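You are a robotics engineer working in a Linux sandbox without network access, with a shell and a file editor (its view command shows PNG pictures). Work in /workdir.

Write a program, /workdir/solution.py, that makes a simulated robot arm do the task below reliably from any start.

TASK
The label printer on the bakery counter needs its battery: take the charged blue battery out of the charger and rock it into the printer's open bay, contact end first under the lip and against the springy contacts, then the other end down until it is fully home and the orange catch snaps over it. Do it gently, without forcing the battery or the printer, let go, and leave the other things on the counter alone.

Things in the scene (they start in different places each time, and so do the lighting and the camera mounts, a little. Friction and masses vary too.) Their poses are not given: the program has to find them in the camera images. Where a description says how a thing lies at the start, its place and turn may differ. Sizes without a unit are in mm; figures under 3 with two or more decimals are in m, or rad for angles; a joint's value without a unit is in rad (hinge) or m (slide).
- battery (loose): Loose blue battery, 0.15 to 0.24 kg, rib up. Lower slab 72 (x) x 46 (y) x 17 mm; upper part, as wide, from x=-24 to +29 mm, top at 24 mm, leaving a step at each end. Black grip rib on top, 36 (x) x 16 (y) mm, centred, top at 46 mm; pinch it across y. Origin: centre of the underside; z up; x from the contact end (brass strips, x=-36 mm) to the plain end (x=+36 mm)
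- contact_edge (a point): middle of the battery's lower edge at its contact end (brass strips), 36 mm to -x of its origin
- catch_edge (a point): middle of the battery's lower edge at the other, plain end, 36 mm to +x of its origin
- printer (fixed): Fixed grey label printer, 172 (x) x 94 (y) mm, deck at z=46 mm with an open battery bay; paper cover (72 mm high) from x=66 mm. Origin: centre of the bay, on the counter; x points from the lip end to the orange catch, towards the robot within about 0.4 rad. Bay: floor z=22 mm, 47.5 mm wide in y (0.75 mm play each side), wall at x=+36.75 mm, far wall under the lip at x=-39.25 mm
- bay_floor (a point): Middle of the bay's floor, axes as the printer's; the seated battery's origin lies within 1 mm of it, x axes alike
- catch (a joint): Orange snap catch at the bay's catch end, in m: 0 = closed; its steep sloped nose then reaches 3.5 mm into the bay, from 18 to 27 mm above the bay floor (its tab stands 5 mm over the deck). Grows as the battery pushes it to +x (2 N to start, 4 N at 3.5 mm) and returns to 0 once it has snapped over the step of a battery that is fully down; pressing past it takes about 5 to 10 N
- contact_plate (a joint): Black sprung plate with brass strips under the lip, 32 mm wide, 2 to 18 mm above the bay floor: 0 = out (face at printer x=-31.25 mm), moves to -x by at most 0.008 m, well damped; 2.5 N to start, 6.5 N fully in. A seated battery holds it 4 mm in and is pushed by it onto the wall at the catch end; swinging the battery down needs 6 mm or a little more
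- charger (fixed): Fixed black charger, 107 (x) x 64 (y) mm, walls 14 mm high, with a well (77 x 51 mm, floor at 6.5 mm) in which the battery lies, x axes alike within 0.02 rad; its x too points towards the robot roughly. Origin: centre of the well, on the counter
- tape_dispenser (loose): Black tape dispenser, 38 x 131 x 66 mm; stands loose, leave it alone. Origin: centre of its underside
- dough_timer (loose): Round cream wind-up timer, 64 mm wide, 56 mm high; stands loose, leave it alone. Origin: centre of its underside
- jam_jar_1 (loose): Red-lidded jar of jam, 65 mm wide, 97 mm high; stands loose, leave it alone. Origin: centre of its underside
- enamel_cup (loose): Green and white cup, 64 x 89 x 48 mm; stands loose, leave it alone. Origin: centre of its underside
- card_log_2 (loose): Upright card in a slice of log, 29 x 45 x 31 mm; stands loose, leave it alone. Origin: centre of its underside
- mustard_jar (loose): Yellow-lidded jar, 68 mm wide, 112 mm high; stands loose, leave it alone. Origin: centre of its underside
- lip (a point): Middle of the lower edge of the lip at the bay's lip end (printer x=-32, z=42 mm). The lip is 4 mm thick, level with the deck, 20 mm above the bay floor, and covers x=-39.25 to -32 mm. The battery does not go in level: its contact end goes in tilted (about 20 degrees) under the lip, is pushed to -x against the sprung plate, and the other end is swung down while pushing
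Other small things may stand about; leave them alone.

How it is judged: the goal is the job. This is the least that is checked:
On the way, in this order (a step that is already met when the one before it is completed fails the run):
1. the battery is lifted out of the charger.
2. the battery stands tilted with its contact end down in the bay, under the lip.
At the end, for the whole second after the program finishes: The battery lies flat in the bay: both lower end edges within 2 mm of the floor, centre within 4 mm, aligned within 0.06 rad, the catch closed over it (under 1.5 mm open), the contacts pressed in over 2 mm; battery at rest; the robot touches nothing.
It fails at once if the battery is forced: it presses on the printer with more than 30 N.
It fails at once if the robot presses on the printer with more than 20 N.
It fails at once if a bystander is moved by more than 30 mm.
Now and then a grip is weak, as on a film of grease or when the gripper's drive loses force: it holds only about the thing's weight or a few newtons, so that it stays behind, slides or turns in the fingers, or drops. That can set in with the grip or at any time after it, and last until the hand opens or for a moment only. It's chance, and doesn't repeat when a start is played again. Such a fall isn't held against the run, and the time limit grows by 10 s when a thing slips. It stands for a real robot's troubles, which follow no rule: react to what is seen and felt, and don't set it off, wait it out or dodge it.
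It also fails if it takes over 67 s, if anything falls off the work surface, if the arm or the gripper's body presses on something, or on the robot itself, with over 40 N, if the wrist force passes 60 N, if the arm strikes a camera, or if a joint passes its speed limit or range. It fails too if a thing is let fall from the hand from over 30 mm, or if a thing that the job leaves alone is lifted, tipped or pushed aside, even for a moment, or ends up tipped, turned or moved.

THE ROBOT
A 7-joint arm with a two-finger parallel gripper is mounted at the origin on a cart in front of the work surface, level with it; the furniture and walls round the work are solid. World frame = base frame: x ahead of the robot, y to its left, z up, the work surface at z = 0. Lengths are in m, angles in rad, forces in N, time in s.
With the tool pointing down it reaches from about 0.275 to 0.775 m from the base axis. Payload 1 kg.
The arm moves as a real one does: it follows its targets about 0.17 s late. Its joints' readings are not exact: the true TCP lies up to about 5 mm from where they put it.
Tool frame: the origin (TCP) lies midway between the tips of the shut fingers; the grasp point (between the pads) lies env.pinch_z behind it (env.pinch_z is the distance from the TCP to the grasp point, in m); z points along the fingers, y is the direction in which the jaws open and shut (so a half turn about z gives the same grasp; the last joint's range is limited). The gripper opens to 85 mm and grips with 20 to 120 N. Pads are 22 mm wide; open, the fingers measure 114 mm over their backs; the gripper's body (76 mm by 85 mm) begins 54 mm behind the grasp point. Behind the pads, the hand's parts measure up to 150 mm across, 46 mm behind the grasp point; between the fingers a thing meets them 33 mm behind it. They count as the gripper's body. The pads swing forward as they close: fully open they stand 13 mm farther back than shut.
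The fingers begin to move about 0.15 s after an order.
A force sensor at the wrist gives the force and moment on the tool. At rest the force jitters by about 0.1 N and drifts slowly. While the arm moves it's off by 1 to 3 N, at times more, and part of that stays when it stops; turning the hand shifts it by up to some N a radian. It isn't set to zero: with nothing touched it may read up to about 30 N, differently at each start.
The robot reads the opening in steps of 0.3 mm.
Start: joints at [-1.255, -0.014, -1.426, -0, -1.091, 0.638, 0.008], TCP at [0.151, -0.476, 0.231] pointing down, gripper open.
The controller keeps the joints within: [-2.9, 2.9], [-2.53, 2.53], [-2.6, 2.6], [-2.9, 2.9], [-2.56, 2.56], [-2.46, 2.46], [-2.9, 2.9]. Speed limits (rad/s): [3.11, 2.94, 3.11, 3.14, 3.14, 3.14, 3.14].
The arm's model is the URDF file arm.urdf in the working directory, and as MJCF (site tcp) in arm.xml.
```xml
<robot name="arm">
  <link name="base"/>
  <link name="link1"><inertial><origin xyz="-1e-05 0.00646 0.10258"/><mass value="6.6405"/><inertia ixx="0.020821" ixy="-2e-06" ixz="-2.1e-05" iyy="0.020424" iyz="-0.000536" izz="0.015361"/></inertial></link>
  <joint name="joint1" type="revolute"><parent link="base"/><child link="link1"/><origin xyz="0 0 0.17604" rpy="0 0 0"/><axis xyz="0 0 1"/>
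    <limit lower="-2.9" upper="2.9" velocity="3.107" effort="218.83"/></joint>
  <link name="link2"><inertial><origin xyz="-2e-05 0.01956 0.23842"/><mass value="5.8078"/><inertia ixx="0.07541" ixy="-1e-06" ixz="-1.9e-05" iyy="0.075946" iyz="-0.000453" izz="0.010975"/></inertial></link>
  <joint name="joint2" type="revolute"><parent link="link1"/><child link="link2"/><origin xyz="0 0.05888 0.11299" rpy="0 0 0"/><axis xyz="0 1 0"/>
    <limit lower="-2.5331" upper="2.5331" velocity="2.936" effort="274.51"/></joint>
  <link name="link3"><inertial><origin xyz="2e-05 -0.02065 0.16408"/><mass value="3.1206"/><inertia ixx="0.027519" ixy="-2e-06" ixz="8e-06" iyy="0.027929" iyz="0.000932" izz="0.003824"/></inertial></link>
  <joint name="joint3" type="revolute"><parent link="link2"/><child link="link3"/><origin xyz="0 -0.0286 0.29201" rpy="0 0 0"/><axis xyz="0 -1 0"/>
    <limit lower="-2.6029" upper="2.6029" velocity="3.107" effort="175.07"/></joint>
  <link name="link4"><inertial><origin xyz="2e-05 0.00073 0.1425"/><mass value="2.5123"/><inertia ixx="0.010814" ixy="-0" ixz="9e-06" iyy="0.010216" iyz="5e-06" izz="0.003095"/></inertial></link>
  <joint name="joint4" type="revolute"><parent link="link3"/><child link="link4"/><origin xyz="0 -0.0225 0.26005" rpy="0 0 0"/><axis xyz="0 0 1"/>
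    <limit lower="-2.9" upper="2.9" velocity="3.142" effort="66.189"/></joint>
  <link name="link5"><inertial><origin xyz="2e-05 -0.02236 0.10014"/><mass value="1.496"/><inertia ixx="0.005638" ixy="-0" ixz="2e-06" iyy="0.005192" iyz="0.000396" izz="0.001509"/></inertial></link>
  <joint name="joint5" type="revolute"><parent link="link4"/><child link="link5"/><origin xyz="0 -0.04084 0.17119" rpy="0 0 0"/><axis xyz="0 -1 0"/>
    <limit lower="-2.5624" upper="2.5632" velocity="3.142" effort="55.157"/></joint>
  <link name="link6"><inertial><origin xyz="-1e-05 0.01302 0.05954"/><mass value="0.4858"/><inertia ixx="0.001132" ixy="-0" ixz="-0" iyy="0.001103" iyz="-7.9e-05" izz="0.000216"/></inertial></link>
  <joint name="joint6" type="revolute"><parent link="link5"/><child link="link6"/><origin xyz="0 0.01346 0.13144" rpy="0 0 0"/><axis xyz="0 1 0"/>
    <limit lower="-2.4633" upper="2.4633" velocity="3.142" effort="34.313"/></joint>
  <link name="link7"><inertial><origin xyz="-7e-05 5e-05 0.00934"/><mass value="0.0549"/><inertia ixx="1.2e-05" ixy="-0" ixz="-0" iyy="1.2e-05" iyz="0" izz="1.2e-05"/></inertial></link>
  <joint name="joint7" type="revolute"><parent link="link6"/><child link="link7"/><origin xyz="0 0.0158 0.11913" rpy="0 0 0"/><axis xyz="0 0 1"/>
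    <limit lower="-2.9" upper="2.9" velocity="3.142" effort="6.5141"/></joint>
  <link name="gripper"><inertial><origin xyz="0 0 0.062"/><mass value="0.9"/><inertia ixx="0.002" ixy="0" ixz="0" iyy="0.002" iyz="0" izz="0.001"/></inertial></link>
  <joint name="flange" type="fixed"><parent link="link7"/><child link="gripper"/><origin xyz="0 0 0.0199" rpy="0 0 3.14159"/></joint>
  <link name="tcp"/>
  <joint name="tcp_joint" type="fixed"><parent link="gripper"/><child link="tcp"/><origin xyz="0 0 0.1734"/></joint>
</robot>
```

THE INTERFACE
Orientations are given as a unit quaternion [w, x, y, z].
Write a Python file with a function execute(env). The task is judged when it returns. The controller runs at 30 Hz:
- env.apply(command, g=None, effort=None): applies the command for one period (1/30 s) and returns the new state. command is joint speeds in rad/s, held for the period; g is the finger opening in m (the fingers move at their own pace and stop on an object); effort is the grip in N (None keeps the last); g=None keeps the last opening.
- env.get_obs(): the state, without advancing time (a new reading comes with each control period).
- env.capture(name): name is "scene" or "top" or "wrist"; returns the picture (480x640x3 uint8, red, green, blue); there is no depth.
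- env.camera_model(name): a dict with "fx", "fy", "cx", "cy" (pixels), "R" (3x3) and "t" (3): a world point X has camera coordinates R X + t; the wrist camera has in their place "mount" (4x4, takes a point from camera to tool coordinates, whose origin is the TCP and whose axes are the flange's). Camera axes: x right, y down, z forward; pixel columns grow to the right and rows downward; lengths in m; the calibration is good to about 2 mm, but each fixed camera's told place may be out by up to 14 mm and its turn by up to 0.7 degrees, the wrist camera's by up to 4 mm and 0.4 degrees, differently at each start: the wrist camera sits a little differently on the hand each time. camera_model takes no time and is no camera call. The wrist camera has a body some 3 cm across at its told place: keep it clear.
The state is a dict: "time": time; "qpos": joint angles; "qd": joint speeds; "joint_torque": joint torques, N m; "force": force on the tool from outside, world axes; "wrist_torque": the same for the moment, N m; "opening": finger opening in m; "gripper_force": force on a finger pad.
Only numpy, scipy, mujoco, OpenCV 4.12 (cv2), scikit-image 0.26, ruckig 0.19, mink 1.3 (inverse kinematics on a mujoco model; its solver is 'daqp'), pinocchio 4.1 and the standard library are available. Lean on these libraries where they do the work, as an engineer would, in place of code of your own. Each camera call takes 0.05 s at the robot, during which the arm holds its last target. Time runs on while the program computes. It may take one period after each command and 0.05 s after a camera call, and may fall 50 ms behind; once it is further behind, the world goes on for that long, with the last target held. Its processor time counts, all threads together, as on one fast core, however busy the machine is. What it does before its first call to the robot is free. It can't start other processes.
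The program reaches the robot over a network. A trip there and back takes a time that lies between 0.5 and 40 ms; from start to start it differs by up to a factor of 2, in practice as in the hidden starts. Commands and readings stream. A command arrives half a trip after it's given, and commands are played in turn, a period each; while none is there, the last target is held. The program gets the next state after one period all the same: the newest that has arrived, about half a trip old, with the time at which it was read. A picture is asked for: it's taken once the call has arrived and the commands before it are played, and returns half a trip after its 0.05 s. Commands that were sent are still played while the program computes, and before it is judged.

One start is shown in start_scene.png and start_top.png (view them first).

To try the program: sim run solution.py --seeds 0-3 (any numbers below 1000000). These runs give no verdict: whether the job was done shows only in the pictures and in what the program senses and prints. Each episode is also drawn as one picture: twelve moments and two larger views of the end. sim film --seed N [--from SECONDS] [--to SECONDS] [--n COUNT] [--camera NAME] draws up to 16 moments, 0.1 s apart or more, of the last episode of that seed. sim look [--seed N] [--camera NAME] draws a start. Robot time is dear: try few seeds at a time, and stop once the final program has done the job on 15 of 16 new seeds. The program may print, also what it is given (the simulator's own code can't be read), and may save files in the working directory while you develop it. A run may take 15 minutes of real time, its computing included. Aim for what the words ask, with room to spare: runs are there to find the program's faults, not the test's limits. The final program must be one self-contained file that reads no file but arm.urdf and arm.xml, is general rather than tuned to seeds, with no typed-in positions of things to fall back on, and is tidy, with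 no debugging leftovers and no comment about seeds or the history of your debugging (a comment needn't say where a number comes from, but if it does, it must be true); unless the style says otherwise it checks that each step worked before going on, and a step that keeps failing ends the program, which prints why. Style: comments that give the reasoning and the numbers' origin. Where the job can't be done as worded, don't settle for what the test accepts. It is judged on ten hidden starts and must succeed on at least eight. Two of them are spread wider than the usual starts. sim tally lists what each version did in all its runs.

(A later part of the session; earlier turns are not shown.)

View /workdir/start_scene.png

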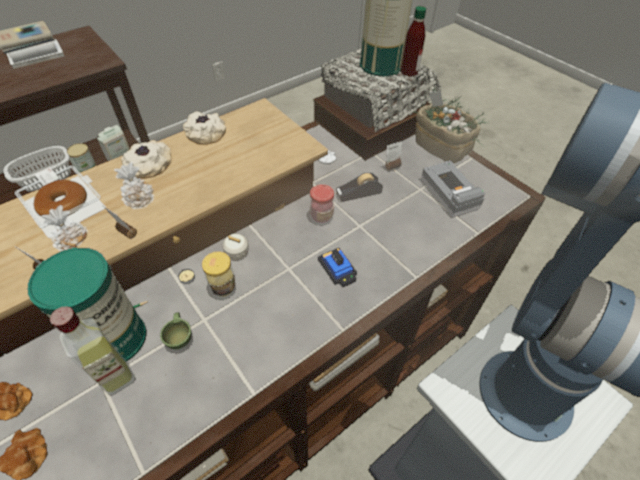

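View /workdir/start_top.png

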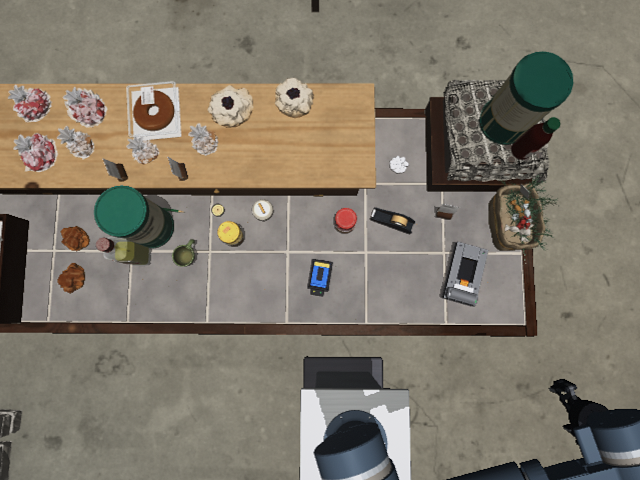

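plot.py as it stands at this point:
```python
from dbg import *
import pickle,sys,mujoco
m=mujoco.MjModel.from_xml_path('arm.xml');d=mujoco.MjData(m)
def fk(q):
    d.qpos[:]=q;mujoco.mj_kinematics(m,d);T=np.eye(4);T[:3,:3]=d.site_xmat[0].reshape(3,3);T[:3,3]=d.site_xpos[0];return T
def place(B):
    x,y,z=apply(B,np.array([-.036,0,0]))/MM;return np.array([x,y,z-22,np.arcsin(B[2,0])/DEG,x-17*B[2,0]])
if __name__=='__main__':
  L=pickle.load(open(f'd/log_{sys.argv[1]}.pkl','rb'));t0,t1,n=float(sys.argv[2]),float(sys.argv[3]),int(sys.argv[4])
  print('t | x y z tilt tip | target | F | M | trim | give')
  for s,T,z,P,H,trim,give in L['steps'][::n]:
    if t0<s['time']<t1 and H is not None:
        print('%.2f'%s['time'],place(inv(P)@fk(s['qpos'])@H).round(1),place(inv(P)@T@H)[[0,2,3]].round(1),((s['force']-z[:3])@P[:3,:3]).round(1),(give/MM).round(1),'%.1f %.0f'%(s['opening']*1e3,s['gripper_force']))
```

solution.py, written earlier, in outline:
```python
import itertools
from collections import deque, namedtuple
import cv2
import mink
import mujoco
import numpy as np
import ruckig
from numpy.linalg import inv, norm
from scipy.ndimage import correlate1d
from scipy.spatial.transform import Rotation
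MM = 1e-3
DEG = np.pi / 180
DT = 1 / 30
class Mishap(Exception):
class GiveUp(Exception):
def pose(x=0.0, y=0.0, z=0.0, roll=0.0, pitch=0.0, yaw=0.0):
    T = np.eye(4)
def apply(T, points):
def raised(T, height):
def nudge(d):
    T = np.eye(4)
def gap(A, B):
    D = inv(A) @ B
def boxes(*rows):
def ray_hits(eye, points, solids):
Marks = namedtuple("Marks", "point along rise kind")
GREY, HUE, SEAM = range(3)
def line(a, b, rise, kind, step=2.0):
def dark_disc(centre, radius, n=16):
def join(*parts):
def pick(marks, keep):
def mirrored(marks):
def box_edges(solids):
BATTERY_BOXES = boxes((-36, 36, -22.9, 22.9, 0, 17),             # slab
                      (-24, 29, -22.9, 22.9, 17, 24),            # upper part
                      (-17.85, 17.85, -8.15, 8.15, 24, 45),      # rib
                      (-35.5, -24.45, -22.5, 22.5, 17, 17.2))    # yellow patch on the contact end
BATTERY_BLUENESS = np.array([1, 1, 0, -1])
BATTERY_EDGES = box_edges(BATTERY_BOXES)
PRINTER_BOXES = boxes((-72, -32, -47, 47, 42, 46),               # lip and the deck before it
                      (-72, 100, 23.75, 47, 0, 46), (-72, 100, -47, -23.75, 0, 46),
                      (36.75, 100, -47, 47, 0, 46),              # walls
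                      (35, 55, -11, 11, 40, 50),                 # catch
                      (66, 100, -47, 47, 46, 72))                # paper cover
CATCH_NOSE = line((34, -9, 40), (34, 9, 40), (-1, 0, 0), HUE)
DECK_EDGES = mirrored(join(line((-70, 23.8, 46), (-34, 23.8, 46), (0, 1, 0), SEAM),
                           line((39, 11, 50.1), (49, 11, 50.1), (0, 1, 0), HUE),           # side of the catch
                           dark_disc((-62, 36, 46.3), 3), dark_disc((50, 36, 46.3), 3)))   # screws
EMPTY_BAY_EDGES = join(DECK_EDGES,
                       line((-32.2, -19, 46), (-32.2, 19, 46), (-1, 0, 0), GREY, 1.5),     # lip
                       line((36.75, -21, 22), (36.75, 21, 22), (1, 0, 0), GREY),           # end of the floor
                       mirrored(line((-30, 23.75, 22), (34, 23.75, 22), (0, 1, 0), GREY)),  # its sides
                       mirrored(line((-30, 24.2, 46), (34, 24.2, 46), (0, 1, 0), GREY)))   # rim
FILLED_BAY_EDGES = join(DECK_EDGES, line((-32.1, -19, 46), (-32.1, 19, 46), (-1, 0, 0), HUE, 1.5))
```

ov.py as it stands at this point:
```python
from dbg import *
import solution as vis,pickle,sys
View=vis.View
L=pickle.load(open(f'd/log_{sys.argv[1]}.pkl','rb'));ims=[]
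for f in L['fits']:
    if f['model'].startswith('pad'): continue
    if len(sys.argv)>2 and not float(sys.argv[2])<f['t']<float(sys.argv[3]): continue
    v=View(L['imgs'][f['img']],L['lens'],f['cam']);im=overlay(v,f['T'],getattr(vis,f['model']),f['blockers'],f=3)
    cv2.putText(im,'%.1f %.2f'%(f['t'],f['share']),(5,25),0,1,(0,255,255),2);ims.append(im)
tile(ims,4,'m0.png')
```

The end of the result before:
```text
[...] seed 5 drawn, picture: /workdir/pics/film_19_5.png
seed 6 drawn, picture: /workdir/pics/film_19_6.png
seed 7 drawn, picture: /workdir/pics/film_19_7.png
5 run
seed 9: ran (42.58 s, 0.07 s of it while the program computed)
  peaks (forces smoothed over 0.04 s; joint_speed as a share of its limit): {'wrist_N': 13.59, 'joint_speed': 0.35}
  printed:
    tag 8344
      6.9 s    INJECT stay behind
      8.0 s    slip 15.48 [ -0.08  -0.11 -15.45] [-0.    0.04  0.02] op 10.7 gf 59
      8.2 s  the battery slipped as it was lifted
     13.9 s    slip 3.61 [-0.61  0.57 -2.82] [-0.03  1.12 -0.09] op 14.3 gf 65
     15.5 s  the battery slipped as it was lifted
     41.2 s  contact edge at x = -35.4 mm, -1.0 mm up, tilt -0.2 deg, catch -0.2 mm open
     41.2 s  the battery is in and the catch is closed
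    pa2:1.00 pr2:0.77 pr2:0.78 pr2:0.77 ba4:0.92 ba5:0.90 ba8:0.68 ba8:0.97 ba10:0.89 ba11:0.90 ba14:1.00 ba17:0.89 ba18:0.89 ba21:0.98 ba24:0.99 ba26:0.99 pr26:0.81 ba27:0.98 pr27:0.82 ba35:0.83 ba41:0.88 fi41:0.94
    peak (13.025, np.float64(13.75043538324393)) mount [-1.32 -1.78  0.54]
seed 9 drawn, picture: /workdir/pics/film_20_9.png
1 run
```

```bash
cd /workdir; sed -i 's/log_{sys.argv\[1\]}/{sys.argv[1]}/' ov.py; python ov.py flt_cd63 23 28; sim film --seed 6 --from 24.8 --to 36 --n 12 --camera wrist
```

View /workdir/m0.png

View /workdir/pics/film_19_7.png

View /workdir/pics/film_19_3.png

```text
picture: /workdir/pics/part_0_6.png
```

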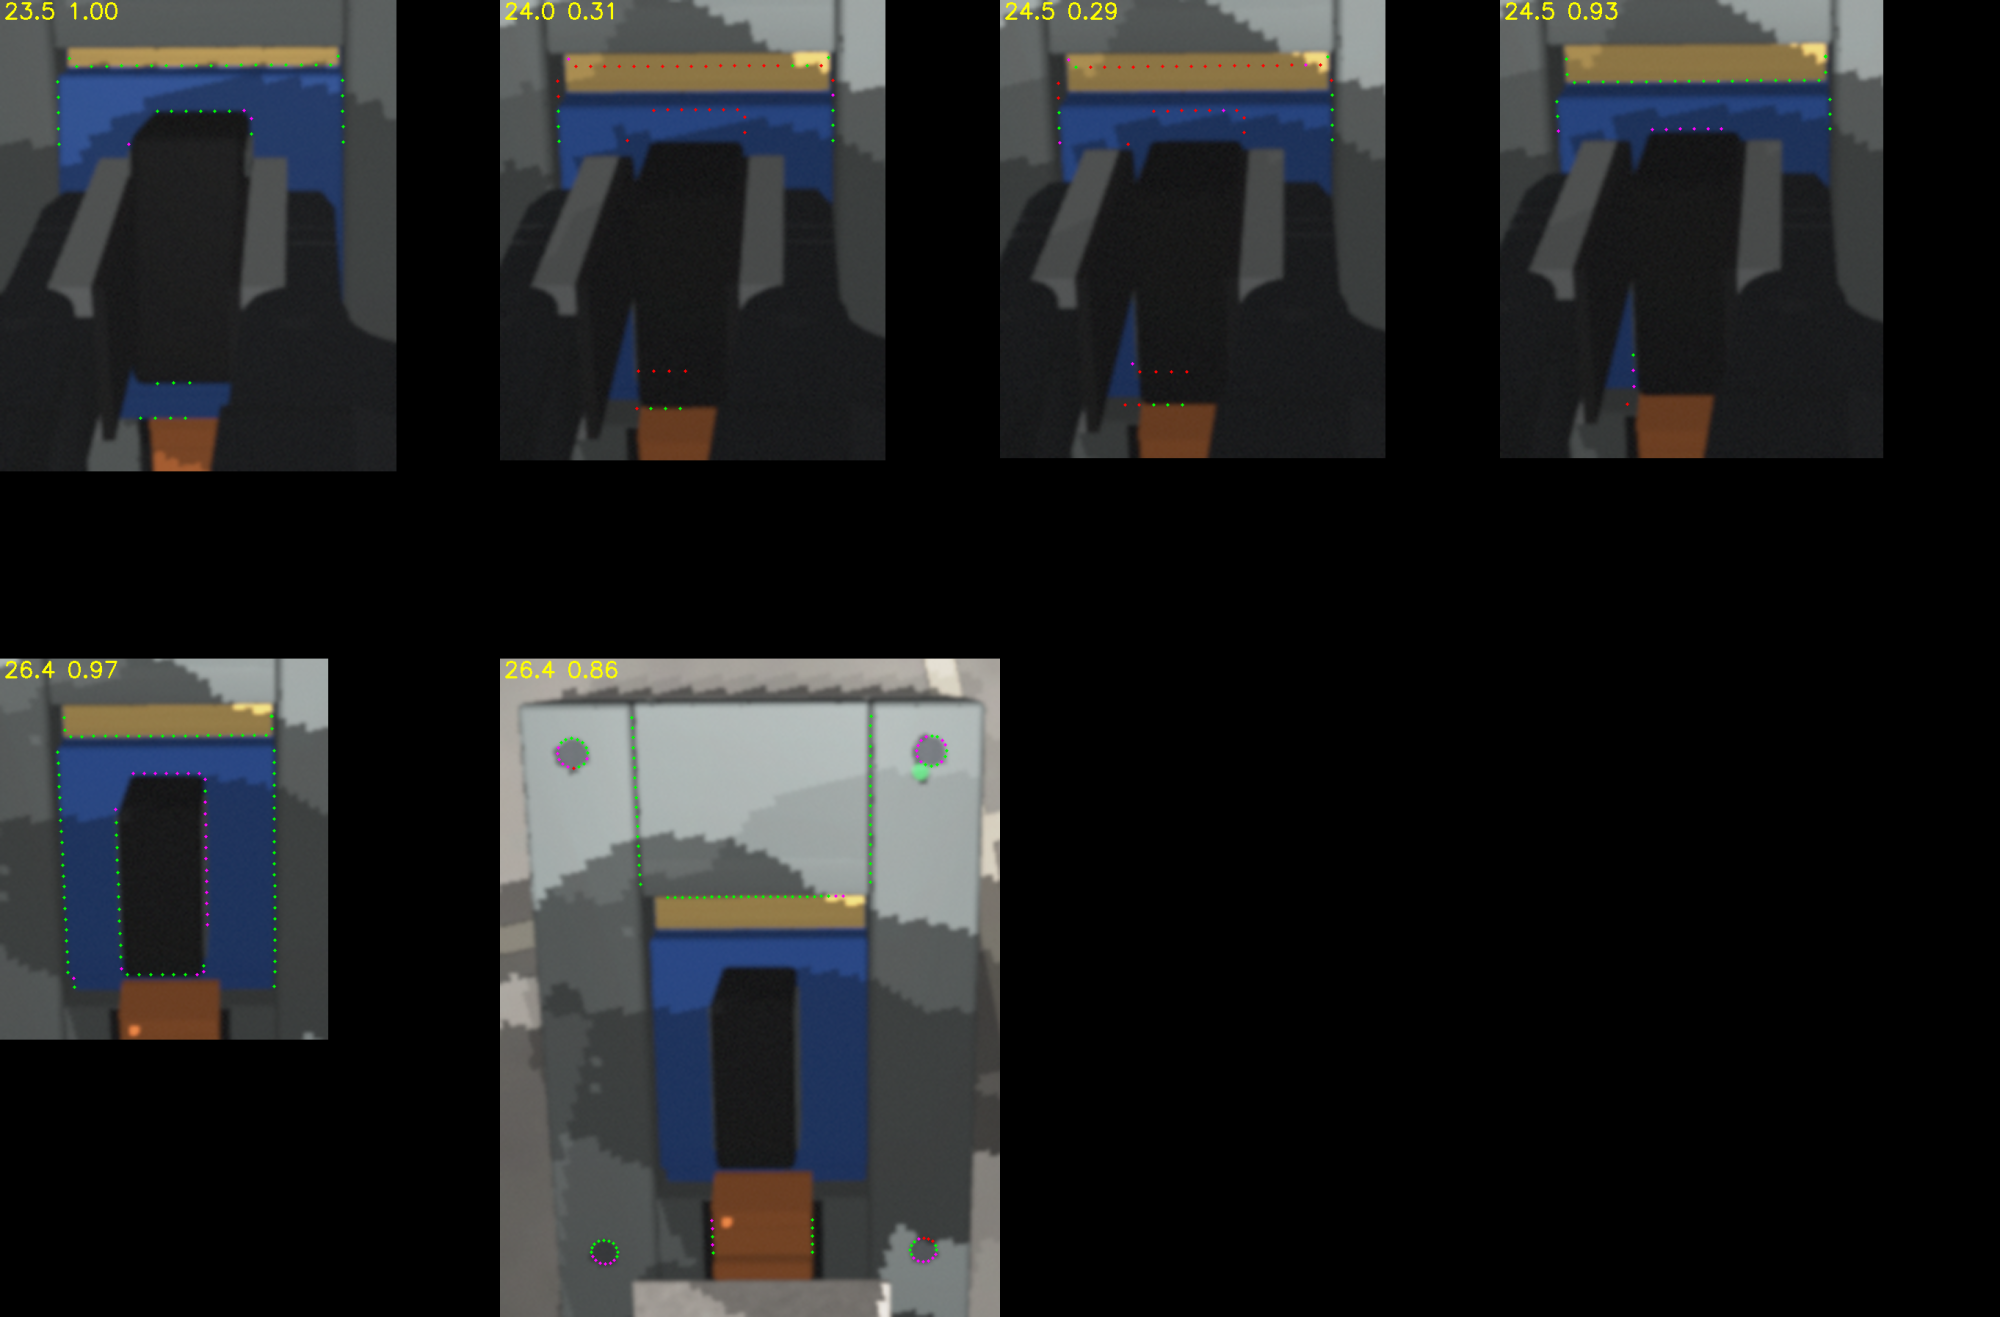

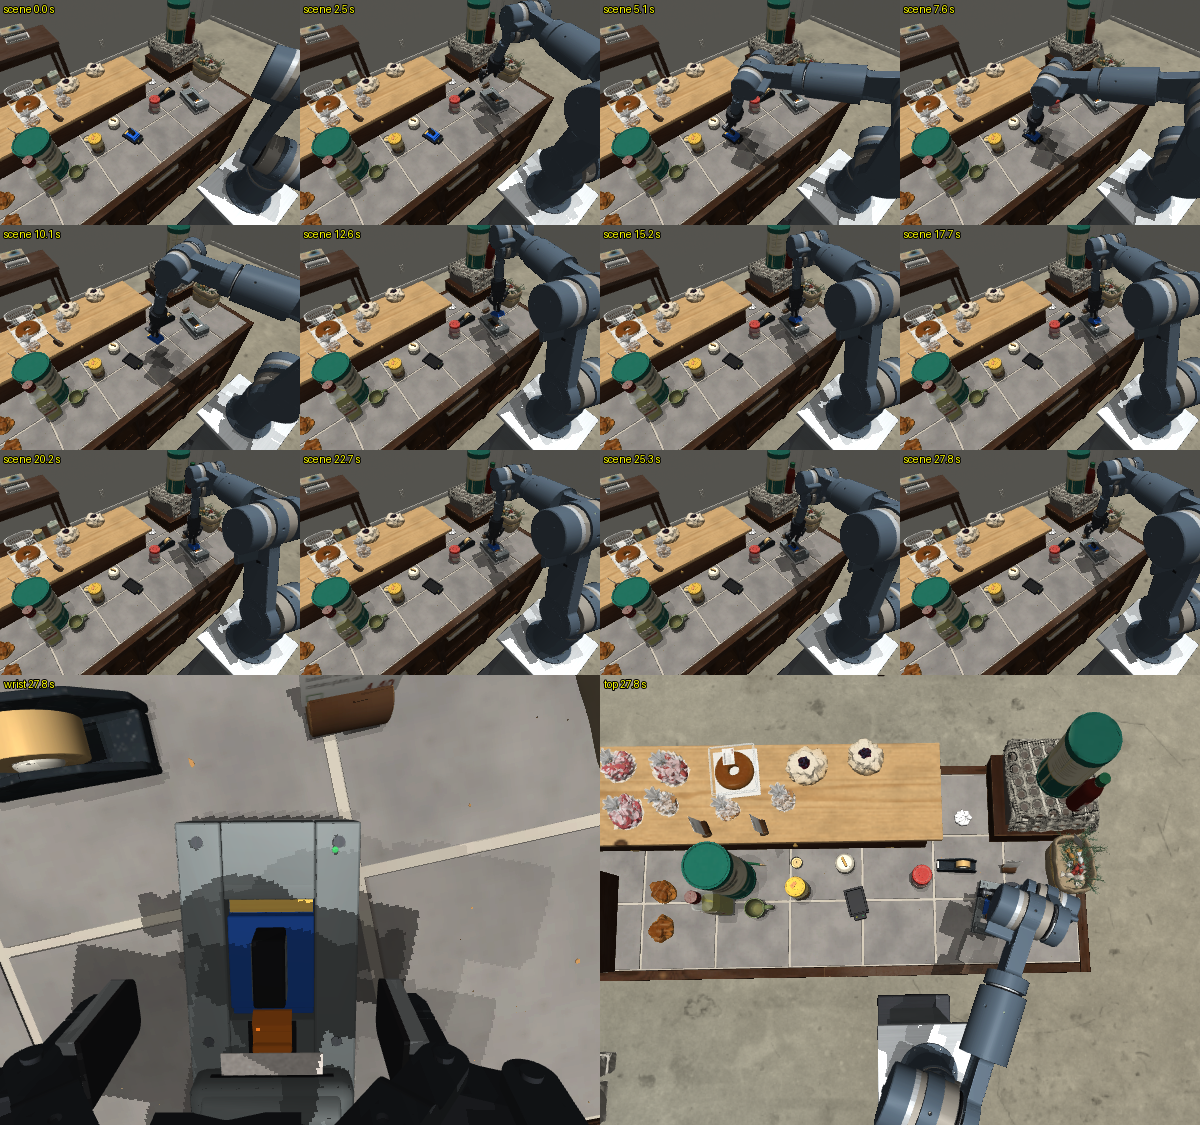

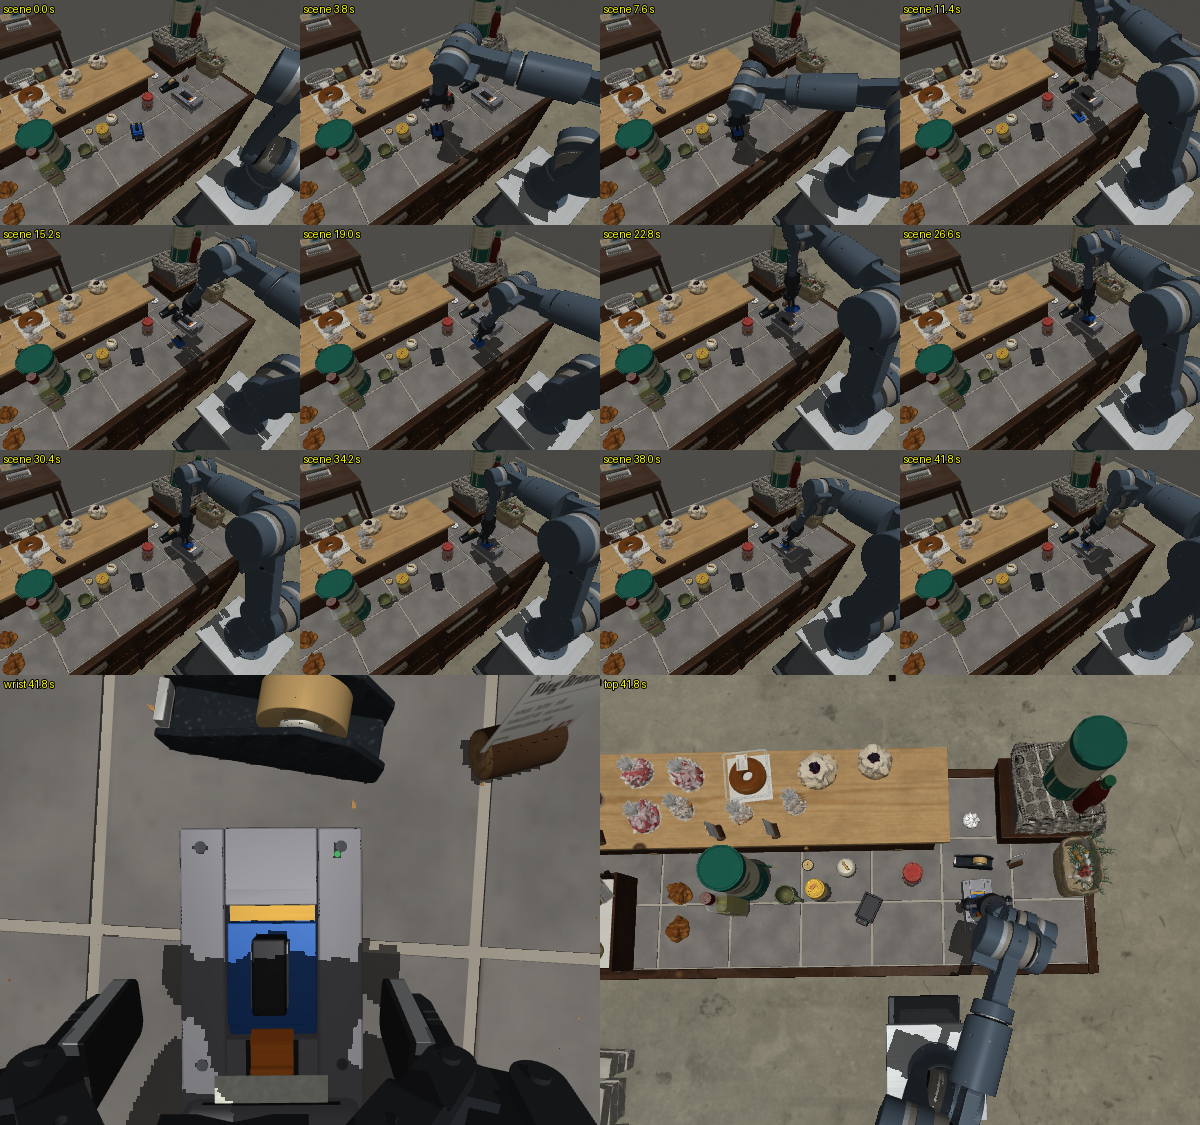

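```bash
cd /workdir; cat > t13.py <<'E'
from plot import *
import solution as S,glob
for fn in sorted(glob.glob('d/log_*')+glob.glob('d/flt_8344*')+glob.glob('d/flt_d37f*')):
    L=pickle.load(open(fn,'rb'));B=[f for f in L['fits'] if f['model']=='battery_marks' and not f.get('quick') and f['t']<(21 if 'flt' in fn else 10)]
    print(fn,' | '.join('%.0f '%f['t']+str(show(f['T'])[2:5].round(1)) for f in B))
L=pickle.load(open('d/flt_8344.pkl','rb'))
print([(round(l[0]['time'],1),round(l[0]['gripper_force']),round(l[0]['opening']*1e3,1)) for l in L['steps'][::3] if 12<l[0]['time']<16])
shots,cm,log=pickle.load(open('d/p1.pkl','rb'));M=inv(pose(-.00344,.00109,-.00205))@cm['mount']
V=[S.View(s[0],cm,s[1]@M) for s in shots[:3]]
for z in (.11,.12,.13,.14,.15,.16): print(z,[v.on_plane(np.array([p]),z)[0]*1e3 for v,p in zip(V,[(428,217),(1128-640,212),(1868-1280,207)])])
E
python t13.py
```

```text
d/flt_8344.pkl 4 [3.1 0.5 0.4] | 5 [3.5 1.  0.4] | 8 [25.7  1.   1.6] | 8 [4.1 1.  0.3] | 10 [3.6 1.4 0.5] | 11 [3.6 1.2 0.4] | 14 [16.3  1.1  1.4] | 17 [3.6 1.3 0.3] | 18 [3.7 1.  0.4]
d/flt_d37f.pkl 5 [ 3.   0.2 -0.2] | 6 [ 3.5  0.2 -0.1] | 9 [3.9 0.2 0.1] | 11 [ 3.7  0.3 -0.1] | 12 [ 3.8  0.2 -0.1] | 15 [26.   0.1 -1.6] | 15 [ 3.9  0.1 -0.2] | 17 [ 3.6  0.3 -0. ] | 18 [ 3.7  0.3 -0.2] | 21 [19.   0.2 -0. ]
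d/log_0325.pkl 5 [4.4 0.1 0. ] | 6 [4.4 0.1 0.1] | 9 [20.5  0.1  0. ]
d/log_8344.pkl 4 [3.1 0.5 0.4] | 5 [3.5 1.  0.4] | 8 [19.5  1.   0.4]
d/log_9b82.pkl 5 [5.1 0.2 0.2] | 6 [4.5 0.  0.1] | 9 [19.9 -0.1  0.3]
d/log_9d63.pkl 4 [ 4.7  0.2 -0.1] | 5 [ 3.9  0.6 -0. ] | 8 [19.6  0.6 -0. ]
d/log_b2df.pkl 4 [ 3.1  0.  -0.1] | 5 [ 3.8 -0.  -0.1] | 8 [19.4  0.1 -0.3]
d/log_bc4c.pkl 5 [ 4.2 -0.1  0. ] | 6 [ 3.6 -0.2  0.1] | 9 [19.3 -0.3  0.1]
d/log_cd63.pkl 4 [ 3.5  0.6 -0.2] | 5 [ 4.   0.6 -0.4] | 8 [19.2  0.7 -0.2]
d/log_d0bb.pkl 5 [2.8 0.2 0.1] | 6 [3.7 0.1 0.1] | 9 [19.1  0.   0.1]
d/log_d37f.pkl 5 [ 3.   0.2 -0.2] | 6 [ 3.5  0.2 -0.1] | 9 [18.9  0.2 -0.2]
d/log_d5be.pkl 4 [ 4.6 -0.  -0. ] | 6 [4.2 0.5 0. ] | 9 [19.5  0.4  1.5]
d/log_e851.pkl 4 [4.7 1.1 0.1] | 6 [4.  1.4 0.2] | 8 [19.3  1.5  0.5]
[(12.1, 0, 42.1), (12.2, 0, 42.1), (12.3, 0, 42.1), (12.4, 0, 42.1), (12.5, 0, 31.1), (12.6, 3, 16.2), (12.7, 61, 14.6), (12.8, 61, 14.6), (12.9, 61, 14.6), (13.0, 61, 14.6), (13.1, 61, 14.6), (13.2, 60, 14.6), (13.3, 59, 14.6), (13.4, 59, 14.6), (13.5, 59, 14.6), (13.6, 52, 14.3), (13.7, 65, 14.3), (13.8, 65, 14.3), (13.9, 65, 14.3), (14.0, 65, 14.3), (14.1, 65, 14.3), (14.2, 65, 14.3), (14.3, 65, 14.3), (14.4, 65, 14.3), (14.5, 65, 14.3), (14.6, 65, 14.3), (14.7, 65, 14.3), (14.8, 65, 14.3), (14.9, 65, 14.3), (15.0, 65, 14.3), (15.1, 65, 14.3), (15.2, 65, 14.3), (15.3, 65, 14.3), (15.4, 65, 14.3), (15.5, 65, 14.3), (15.6, 65, 14.3), (15.7, 0, 24.9), (15.8, 0, 39.9), (15.9, 0, 42.1)]
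0.11 [array([724.35, -52.76]), array([726.85, -55.12]), array([732.56, -63.36])]
0.12 [array([722.85, -50.99]), array([724.51, -52.37]), array([728.9 , -58.93])]
0.13 [array([721.35, -49.23]), array([722.18, -49.63]), array([725.25, -54.51])]
0.14 [array([719.86, -47.46]), array([719.84, -46.88]), array([721.59, -50.09])]
0.15 [array([718.36, -45.7 ]), array([717.51, -44.13]), array([717.94, -45.67])]
0.16 [array([716.86, -43.93]), array([715.17, -41.39]), array([714.29, -41.25])]
```

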